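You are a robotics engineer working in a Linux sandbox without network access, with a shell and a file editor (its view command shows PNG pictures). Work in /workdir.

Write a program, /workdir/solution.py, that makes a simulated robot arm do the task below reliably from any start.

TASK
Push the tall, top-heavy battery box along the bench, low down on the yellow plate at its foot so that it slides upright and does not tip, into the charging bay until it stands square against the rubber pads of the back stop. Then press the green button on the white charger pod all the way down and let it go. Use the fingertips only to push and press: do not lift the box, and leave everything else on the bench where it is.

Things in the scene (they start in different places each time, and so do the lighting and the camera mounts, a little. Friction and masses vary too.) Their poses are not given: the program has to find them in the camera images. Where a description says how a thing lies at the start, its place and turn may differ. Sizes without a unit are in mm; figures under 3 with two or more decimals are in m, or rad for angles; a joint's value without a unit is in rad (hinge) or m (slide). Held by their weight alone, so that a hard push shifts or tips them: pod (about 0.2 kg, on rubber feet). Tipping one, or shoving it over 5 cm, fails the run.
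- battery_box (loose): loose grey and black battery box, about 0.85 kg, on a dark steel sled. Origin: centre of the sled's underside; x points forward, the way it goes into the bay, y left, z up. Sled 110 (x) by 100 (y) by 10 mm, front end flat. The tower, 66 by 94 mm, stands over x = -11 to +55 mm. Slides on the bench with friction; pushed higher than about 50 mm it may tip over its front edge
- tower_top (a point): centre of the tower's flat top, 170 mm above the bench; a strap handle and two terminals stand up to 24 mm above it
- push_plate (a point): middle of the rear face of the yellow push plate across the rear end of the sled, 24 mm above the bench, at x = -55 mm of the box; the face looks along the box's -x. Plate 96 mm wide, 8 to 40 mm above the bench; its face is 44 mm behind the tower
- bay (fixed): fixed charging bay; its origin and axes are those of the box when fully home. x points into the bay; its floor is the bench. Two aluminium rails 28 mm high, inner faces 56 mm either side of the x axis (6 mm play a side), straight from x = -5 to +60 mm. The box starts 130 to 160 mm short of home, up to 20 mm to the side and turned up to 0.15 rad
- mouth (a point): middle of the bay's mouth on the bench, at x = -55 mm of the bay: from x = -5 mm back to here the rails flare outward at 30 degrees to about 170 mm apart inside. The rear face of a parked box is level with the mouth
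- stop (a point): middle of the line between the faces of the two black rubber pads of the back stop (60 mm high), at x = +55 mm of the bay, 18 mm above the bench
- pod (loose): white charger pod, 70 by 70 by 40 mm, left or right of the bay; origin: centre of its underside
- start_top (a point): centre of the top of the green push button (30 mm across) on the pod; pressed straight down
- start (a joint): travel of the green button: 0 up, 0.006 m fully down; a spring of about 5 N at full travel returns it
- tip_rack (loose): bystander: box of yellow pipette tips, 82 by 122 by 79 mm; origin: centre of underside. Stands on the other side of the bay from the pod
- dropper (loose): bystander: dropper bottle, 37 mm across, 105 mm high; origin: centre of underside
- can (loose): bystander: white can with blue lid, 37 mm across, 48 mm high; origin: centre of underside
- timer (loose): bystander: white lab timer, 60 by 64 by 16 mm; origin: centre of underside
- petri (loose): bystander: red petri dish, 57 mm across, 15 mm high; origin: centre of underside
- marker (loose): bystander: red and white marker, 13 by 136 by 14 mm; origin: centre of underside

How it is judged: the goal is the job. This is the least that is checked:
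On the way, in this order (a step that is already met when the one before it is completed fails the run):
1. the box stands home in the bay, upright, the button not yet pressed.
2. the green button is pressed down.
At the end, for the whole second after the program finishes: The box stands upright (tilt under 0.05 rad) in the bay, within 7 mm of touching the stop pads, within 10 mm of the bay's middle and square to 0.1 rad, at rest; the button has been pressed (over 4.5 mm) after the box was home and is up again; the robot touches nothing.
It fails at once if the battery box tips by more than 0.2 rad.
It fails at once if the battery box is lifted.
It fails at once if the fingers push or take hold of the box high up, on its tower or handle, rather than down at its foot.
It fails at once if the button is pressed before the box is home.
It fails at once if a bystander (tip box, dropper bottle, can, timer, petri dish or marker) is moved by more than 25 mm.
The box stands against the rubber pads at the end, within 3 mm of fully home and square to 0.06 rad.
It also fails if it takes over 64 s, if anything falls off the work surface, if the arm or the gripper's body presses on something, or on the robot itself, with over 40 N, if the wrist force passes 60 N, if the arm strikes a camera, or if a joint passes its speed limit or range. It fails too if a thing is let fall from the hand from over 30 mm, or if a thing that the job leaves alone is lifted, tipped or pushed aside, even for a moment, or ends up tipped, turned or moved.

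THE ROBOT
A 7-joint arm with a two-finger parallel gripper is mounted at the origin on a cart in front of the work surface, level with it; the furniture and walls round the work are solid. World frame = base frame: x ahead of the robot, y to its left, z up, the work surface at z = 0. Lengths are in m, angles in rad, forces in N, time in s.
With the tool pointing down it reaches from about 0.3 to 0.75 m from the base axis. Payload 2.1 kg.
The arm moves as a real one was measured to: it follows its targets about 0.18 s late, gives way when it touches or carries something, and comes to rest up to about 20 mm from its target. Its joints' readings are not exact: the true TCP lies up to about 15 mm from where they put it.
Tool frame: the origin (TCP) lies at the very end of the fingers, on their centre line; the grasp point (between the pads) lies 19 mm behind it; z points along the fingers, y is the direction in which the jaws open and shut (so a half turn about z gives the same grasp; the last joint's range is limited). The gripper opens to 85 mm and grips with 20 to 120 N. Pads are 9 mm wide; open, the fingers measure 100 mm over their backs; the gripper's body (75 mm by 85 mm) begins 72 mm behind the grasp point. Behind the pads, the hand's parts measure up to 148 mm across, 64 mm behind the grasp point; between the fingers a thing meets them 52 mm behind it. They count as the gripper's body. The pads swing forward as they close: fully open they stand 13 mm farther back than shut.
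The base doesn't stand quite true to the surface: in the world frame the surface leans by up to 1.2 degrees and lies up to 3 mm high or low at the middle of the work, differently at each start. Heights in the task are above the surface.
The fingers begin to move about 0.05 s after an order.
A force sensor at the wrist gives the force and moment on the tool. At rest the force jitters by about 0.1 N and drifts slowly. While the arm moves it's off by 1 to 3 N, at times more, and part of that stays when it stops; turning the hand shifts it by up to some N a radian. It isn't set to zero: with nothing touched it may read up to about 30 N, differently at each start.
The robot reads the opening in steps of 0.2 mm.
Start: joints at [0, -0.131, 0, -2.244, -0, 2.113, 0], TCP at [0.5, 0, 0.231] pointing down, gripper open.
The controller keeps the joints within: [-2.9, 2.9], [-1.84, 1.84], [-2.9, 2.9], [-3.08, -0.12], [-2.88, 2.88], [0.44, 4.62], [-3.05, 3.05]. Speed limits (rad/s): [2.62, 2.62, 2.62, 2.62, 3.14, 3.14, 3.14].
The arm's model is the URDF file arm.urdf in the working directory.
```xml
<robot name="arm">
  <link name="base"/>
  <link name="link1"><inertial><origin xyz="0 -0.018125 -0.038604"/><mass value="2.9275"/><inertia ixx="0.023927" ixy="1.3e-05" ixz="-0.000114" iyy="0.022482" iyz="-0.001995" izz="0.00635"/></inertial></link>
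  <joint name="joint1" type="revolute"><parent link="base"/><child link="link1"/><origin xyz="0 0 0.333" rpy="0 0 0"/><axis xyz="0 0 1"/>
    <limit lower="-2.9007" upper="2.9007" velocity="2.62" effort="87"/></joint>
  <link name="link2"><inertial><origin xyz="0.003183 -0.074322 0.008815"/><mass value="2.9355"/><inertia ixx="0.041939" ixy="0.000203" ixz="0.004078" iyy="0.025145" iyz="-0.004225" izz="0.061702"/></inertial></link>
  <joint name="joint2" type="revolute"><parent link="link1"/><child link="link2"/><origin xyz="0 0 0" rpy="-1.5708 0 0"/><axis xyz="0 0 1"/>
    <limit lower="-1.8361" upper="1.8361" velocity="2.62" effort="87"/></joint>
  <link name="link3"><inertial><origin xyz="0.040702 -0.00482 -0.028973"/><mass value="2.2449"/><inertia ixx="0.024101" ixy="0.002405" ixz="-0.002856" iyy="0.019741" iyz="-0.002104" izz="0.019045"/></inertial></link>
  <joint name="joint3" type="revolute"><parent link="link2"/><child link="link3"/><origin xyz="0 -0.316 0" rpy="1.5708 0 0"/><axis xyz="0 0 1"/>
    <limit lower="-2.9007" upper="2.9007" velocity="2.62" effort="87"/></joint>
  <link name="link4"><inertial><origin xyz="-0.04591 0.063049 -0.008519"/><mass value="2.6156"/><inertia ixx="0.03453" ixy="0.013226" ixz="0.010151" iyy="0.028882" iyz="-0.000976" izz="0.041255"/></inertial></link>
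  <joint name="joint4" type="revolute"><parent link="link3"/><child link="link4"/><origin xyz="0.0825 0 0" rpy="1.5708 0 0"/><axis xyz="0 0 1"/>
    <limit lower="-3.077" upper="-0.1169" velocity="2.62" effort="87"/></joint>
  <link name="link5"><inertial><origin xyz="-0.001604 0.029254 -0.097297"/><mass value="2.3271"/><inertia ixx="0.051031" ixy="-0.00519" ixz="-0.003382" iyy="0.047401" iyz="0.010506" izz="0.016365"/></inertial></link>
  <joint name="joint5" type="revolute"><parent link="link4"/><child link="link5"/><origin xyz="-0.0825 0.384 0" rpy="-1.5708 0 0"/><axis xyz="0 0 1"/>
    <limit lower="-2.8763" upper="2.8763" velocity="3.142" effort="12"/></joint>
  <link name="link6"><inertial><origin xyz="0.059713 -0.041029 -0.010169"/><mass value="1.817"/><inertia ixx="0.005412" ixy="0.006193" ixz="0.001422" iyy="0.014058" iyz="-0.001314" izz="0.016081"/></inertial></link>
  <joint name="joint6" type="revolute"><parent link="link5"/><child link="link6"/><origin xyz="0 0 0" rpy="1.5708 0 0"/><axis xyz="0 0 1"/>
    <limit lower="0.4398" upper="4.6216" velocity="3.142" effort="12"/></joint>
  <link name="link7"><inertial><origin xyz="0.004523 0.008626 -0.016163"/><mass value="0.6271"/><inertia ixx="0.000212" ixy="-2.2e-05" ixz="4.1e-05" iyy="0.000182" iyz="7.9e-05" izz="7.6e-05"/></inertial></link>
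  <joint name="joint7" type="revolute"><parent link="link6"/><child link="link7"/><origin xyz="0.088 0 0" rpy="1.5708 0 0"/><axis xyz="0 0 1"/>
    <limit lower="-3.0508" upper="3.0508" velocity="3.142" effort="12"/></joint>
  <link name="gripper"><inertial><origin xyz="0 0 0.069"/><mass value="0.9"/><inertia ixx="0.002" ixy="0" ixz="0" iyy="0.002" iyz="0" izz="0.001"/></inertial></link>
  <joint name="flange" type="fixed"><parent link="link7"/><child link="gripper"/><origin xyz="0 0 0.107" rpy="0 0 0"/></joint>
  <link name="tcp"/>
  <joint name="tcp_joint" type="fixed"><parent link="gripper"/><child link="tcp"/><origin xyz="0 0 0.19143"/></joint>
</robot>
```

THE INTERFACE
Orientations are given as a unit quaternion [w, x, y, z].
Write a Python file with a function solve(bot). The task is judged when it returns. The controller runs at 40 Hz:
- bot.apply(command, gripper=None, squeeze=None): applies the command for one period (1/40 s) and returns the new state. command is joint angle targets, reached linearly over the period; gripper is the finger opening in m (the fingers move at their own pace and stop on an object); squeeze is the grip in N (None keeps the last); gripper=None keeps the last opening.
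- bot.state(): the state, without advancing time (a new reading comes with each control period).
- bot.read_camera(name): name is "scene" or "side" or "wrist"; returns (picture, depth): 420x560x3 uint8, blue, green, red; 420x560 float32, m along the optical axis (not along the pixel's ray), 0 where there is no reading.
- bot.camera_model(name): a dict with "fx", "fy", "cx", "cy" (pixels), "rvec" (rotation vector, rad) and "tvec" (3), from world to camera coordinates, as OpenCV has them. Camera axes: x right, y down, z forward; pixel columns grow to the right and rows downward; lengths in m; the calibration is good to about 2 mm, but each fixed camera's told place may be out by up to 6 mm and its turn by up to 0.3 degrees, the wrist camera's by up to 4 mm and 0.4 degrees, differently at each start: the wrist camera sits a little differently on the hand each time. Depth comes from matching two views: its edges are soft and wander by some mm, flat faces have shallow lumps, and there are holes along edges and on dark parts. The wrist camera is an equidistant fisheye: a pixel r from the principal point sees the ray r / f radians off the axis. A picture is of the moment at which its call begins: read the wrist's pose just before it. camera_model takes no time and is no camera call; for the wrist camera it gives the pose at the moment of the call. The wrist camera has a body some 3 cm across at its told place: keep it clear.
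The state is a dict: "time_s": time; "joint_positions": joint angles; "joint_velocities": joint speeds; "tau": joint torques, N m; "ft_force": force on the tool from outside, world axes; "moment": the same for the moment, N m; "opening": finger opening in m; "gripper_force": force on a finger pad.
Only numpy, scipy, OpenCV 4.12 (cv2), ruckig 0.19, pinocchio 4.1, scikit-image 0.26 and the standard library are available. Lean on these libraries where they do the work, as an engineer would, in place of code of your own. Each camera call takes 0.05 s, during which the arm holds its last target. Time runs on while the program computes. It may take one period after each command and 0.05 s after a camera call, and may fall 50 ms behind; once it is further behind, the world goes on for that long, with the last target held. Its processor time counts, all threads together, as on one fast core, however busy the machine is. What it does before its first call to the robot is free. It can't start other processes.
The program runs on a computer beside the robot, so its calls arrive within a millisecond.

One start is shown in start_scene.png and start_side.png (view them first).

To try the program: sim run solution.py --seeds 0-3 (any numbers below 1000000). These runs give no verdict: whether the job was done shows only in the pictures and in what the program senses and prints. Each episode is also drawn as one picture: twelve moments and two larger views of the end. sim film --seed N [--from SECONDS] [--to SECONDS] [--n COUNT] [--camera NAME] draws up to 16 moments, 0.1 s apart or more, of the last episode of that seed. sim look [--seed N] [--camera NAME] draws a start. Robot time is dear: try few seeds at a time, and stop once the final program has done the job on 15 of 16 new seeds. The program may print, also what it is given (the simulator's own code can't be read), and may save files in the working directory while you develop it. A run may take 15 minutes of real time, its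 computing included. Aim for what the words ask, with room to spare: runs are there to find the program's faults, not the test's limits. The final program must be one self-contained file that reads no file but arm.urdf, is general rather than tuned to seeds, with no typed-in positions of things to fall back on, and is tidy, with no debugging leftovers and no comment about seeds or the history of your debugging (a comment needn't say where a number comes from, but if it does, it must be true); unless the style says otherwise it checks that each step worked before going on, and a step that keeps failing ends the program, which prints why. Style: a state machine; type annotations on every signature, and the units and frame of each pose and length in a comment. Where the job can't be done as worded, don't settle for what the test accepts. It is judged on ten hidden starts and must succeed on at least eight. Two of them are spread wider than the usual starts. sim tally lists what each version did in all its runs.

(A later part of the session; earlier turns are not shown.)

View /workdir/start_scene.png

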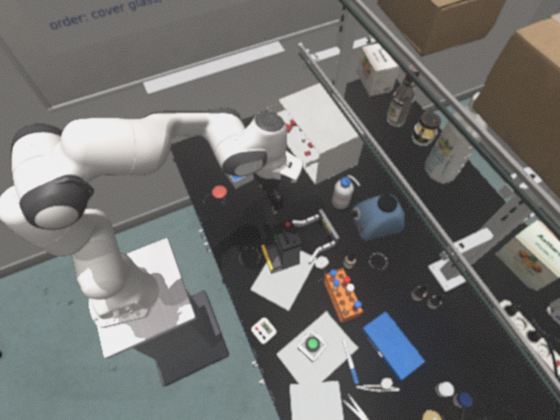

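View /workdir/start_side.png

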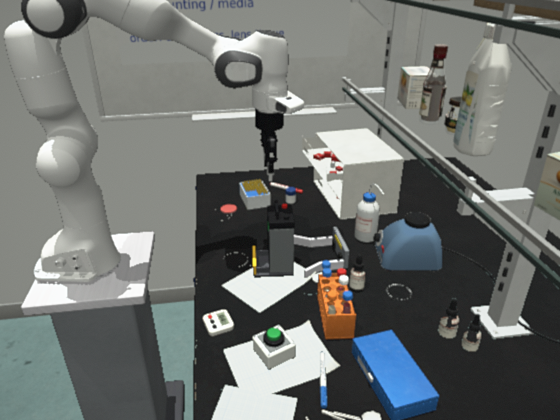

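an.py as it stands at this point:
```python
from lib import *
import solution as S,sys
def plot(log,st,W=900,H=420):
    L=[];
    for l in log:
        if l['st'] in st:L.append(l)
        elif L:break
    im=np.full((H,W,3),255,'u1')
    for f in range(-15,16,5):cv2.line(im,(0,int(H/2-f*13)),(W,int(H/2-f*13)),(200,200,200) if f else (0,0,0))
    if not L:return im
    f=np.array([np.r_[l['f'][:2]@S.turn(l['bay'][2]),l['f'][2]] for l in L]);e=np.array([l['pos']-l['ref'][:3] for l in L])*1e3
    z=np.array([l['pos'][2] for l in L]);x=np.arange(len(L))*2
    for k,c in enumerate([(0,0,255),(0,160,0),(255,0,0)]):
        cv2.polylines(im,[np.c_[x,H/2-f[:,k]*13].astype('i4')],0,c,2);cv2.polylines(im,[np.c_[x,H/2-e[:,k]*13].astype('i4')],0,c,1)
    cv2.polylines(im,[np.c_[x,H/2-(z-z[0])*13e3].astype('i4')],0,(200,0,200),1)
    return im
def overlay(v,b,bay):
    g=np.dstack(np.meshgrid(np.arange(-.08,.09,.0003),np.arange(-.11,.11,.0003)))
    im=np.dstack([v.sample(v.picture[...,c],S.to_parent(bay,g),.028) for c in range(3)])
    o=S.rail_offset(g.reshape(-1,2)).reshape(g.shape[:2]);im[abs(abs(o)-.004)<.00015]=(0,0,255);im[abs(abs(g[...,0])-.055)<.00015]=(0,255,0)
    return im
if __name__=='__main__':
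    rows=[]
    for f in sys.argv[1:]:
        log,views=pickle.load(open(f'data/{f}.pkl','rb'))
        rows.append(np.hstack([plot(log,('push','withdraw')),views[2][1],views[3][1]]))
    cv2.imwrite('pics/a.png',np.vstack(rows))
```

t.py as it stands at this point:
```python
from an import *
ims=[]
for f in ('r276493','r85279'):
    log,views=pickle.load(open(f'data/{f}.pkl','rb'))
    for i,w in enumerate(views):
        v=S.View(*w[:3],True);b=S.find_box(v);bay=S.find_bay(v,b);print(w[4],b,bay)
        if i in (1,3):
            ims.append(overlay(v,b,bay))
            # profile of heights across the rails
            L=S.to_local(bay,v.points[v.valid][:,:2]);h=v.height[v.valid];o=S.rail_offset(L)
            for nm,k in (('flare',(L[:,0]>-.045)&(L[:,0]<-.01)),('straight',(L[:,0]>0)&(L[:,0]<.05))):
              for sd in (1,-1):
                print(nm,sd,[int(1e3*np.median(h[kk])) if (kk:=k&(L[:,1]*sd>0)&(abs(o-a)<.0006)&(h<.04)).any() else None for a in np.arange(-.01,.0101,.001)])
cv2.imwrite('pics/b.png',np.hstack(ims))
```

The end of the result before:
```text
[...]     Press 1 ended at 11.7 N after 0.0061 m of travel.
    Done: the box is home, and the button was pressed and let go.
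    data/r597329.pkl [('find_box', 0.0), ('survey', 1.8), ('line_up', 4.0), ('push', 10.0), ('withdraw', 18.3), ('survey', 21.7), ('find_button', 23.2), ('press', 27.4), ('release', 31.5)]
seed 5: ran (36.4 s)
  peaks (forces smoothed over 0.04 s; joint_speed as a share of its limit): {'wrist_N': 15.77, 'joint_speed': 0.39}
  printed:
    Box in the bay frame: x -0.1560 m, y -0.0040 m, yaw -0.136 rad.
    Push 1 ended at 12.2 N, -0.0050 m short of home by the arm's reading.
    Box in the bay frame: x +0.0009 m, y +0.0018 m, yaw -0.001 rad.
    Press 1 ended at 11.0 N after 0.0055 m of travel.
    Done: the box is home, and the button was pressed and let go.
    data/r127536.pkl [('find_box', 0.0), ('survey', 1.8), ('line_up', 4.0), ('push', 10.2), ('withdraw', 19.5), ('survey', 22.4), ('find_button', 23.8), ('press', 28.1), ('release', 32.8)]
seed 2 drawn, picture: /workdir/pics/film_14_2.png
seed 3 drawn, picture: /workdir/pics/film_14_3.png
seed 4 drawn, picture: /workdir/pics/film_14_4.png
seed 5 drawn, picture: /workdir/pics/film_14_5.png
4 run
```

```bash
cd /workdir; cat > t.py <<'E'
from an import *
rows=[]
for f in sys.argv[1:]:
    log,views=pickle.load(open(f'data/{f}.pkl','rb'))
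    R=[]
    for w in views:
        v=S.View(*w[:3],w[3]=='wrist');b=S.find_box(v);bay=S.find_bay(v,b) if w[4]=='survey' else None
        print(w[4],w[3],b,bay,S.find_button(v),pin.log3(v.world_from_bench.rotation))
    print()
    rows.append(np.hstack([plot(log,('push','withdraw'),W=950),plot(log,('press','release'),W=550),views[-2][1][:,60:500]]))
cv2.imwrite('pics/a.png',np.vstack(rows))
E
python3 t.py r27466 r246301 r597329 r127536; sim tally
```

View /workdir/pics/a.png

View /workdir/pics/film_14_3.png

```text
find_box wrist [ 0.5174  0.0235 -0.3035] None [ 0.4702 -0.28    0.0624] [-0.005  -0.0159  0.    ]
survey wrist [ 0.5189  0.0217 -0.3042] [ 0.6568 -0.0117 -0.1716] [ 0.471  -0.2813  0.0619] [-0.0076 -0.0167  0.    ]
line_up wrist [ 0.5165  0.0316 -0.3016] None [ 0.477  -0.2645  0.061 ] [ 0.0047 -0.0177 -0.    ]
survey wrist [ 0.6567 -0.009  -0.1764] [ 0.6562 -0.0114 -0.1726] [ 0.4709 -0.2803  0.062 ] [-0.0072 -0.0167  0.    ]
find_button wrist [ 0.6486 -0.0088 -0.1769] None [ 0.4647 -0.2789  0.0624] [-0.0076 -0.0066  0.    ]
release wrist [ 0.6485 -0.0087 -0.1769] None [ 0.4651 -0.2787  0.0624] [-0.0072 -0.0069  0.    ]

find_box wrist [ 0.4915  0.0286 -0.0733] None [ 0.4705 -0.2295  0.0625] [-0.0192 -0.0342 -0.    ]
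version 1, grab.py: 4 runs, on seeds 0-3; peak wrist force 0 N, highest fall 0 mm, largest shift of a thing to be left alone 0 mm
version 2, exp1.py: 2 runs, on seeds 0-1; peak wrist force 37 N, highest fall 10 mm, largest shift of a thing to be left alone 141 mm
version 3, exp2.py: 1 runs, on seeds 2; peak wrist force 25 N, highest fall 0 mm, largest shift of a thing to be left alone 0 mm
version 4, exp3.py: 1 runs, on seeds 2; peak wrist force 2 N, highest fall 0 mm, largest shift of a thing to be left alone 0 mm
version 5, dev.py: 2 runs, on seeds 0-1; peak wrist force 16 N, highest fall 0 mm, largest shift of a thing to be left alone 0 mm
version 6, dev.py: 4 runs, on seeds 2-5; peak wrist force 16 N, highest fall 0 mm, largest shift of a thing to be left alone 0 mm
The program as it stands hasn't run.
Traceback (most recent call last):
  File "/workdir/t.py", line 7, in <module>
    v=S.View(*w[:3],w[3]=='wrist');b=S.find_box(v);bay=S.find_bay(v,b) if w[4]=='survey' else None
                                                       ~~~~~~~~~~^^^^^
  File "/workdir/solution.py", line 253, in find_bay
    occupied = np.histogram2d(*((to_local(box, tops) - map_corner) / cell).T, bins=map_cells,
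                                 ~~~~~~~~^^^^^^^^^^^
  File "/workdir/solution.py", line 97, in to_local
    return (np.asarray(points) - frame[:2]) @ turn(frame[2])
                                 ~~~~~^^^^
TypeError: 'NoneType' object is not subscriptable
```

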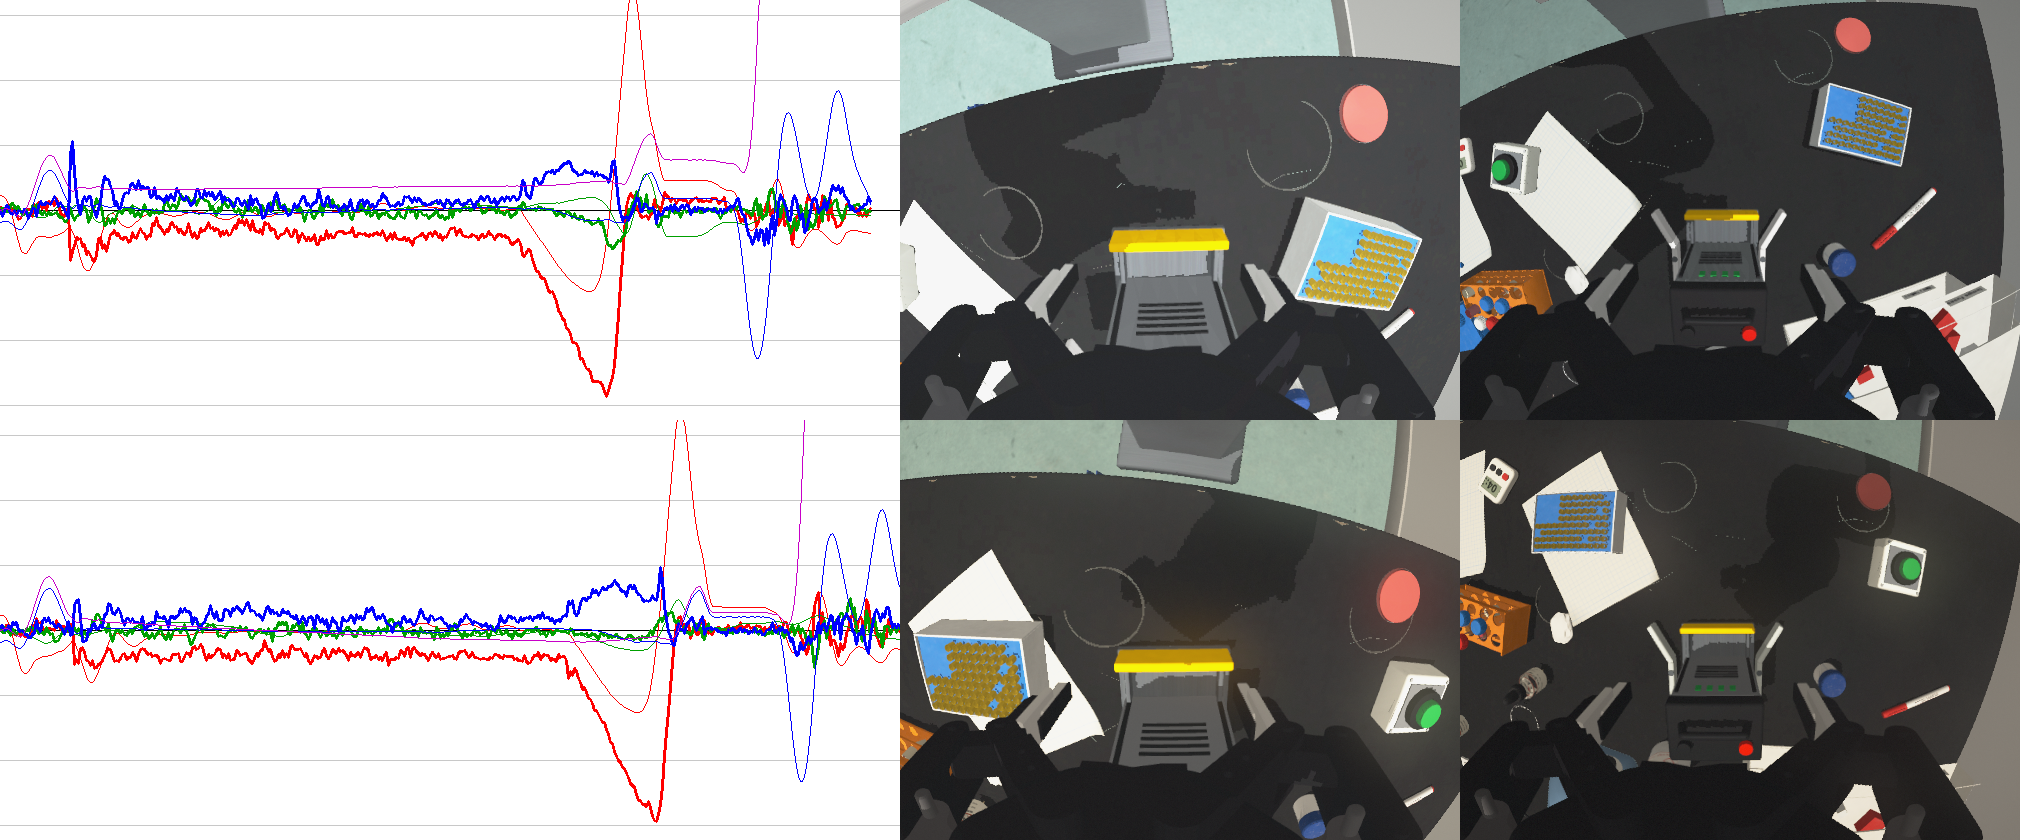

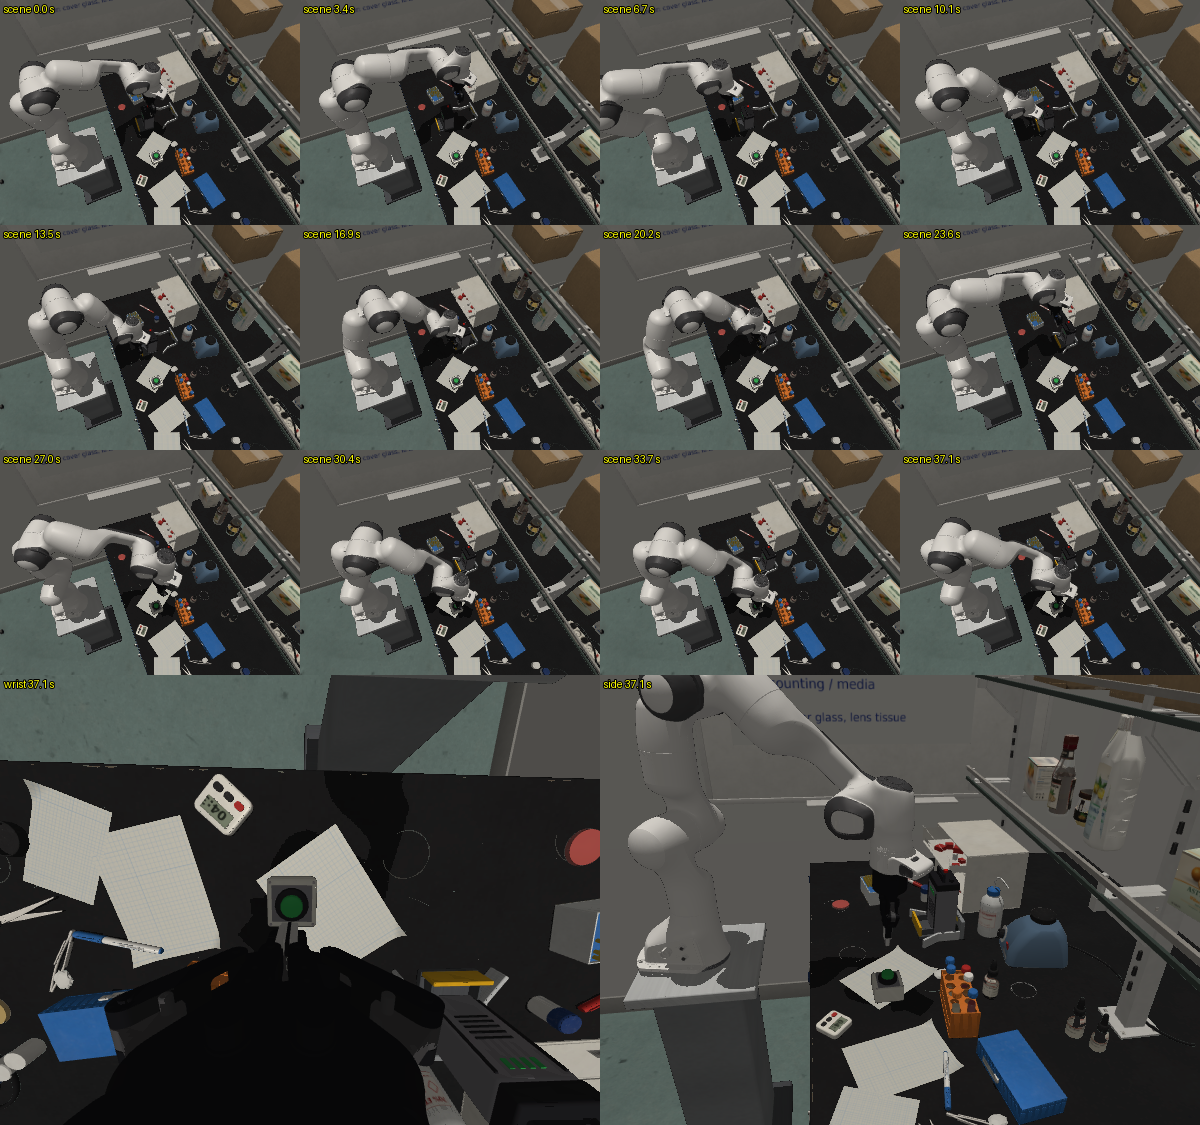

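```bash
cd /workdir; sed -i "s/if w\[4\]=='survey' else None/if w[4]=='survey' and b is not None else None/" t.py; python3 t.py r27466 r246301 r597329 r127536
cat > t2.py <<'E'
from an import *
log,views=pickle.load(open('data/r246301.pkl','rb'))
w=views[1];v=S.View(*w[:3],True)
for b in v.blobs((17,36),120,80)[:5]:
    print(b.sum(),np.nanpercentile(v.height[b],90),cv2.minAreaRect(v.on_level(b,.04).astype('f4')))
m=cv2.inRange(v.hsv,(17,120,35),(36,255,255))
cv2.imwrite('pics/b.png',cv2.resize(np.hstack([w[1][30:170,180:350],cv2.cvtColor(m,8)[30:170,180:350]]),None,fx=5,fy=5,interpolation=0))
E
python3 t2.py
```

View /workdir/pics/a.png

View /workdir/pics/b.png

```text
find_box wrist [ 0.5174  0.0235 -0.3035] None [ 0.4702 -0.28    0.0624] [-0.005  -0.0159  0.    ]
survey wrist [ 0.5189  0.0217 -0.3042] [ 0.6568 -0.0117 -0.1716] [ 0.471  -0.2813  0.0619] [-0.0076 -0.0167  0.    ]
line_up wrist [ 0.5165  0.0316 -0.3016] None [ 0.477  -0.2645  0.061 ] [ 0.0047 -0.0177 -0.    ]
survey wrist [ 0.6567 -0.009  -0.1764] [ 0.6562 -0.0114 -0.1726] [ 0.4709 -0.2803  0.062 ] [-0.0072 -0.0167  0.    ]
find_button wrist [ 0.6486 -0.0088 -0.1769] None [ 0.4647 -0.2789  0.0624] [-0.0076 -0.0066  0.    ]
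release wrist [ 0.6485 -0.0087 -0.1769] None [ 0.4651 -0.2787  0.0624] [-0.0072 -0.0069  0.    ]

find_box wrist [ 0.4915  0.0286 -0.0733] None [ 0.4705 -0.2295  0.0625] [-0.0192 -0.0342 -0.    ]
survey wrist None None [ 0.4714 -0.2293  0.0623] [-0.0204 -0.035  -0.    ]
survey wrist [ 0.4931  0.0263 -0.0854] [0.649  0.0332 0.0253] [ 0.4712 -0.2311  0.0619] [-0.0216 -0.035   0.    ]
line_up wrist [ 0.4887  0.0394 -0.0646] None [ 0.4706 -0.2183  0.062 ] [-0.009 -0.035  0.   ]
survey wrist [0.6489 0.0404 0.0267] [0.6489 0.0349 0.0217] [ 0.4719 -0.2291  0.0622] [-0.02   -0.0365  0.    ]
find_button wrist [0.6403 0.0425 0.033 ] None [ 0.4642 -0.2269  0.0624] [-0.0206 -0.0265  0.    ]
release wrist [0.6403 0.0435 0.0311] None [ 0.4645 -0.2265  0.0623] [-0.0204 -0.0266  0.    ]

find_box wrist [ 0.5321 -0.0284 -0.2708] None [0.4897 0.2468 0.0623] [-0.0264 -0.003   0.    ]
survey wrist [ 0.5325 -0.0307 -0.2735] [ 0.6717 -0.0494 -0.1703] [0.49   0.2445 0.0624] [-0.0309 -0.0008  0.    ]
line_up wrist [ 0.5309 -0.0181 -0.2573] None [0.4859 0.2558 0.0622] [-0.0203 -0.0025  0.    ]
survey wrist [ 0.6733 -0.044  -0.1764] [ 0.6718 -0.0491 -0.1728] [0.4905 0.2448 0.0627] [-0.0304 -0.002  -0.    ]
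find_button wrist None None [0.4914 0.2564 0.0626] [-0.017  -0.0093  0.    ]
release wrist None None [0.4916 0.2565 0.0627] [-0.0169 -0.0097  0.    ]

find_box wrist [ 0.4919 -0.087  -0.2295] None [ 0.4437 -0.3961  0.0556] [-0.0042 -0.0113 -0.    ]
survey wrist [ 0.4913 -0.0883 -0.2325] [ 0.6469 -0.0993 -0.0962] [ 0.4411 -0.4218  0.0618] [-0.0082 -0.0075  0.    ]
line_up wrist [ 0.49   -0.0781 -0.2225] None None [ 0.0029 -0.0096 -0.    ]
survey wrist [ 0.6481 -0.0975 -0.0897] [ 0.6471 -0.0992 -0.0886] [ 0.4413 -0.4225  0.0616] [-0.0084 -0.0088  0.    ]
find_button wrist None None [ 0.4339 -0.4214  0.0621] [-0.0082  0.0044  0.    ]
release wrist None None [ 0.4343 -0.4211  0.0621] [-0.0079  0.0044 -0.    ]

750 0.04037266500175256 ((0.4430493116378784, 0.03155669569969177), (0.09532830864191055, 0.012746541760861874), 85.53972625732422)
241 0.05514227745391969 ((0.7141083478927612, 0.03589672967791557), (0.0083956653252244, 0.0622589997947216), 1.4801963567733765)
232 0.05197177006569041 ((0.5412100553512573, 0.280719518661499), (0.006423331331461668, 0.1113756075501442), 8.815279960632324)
227 0.051913640816815626 ((0.5222250819206238, 0.28260335326194763), (0.006129423622041941, 0.1014203354716301), 9.050936698913574)
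180 0.051991217972000216 ((0.5160273313522339, 0.26219800114631653), (0.006231444422155619, 0.08351326733827591), 8.955597877502441)
```

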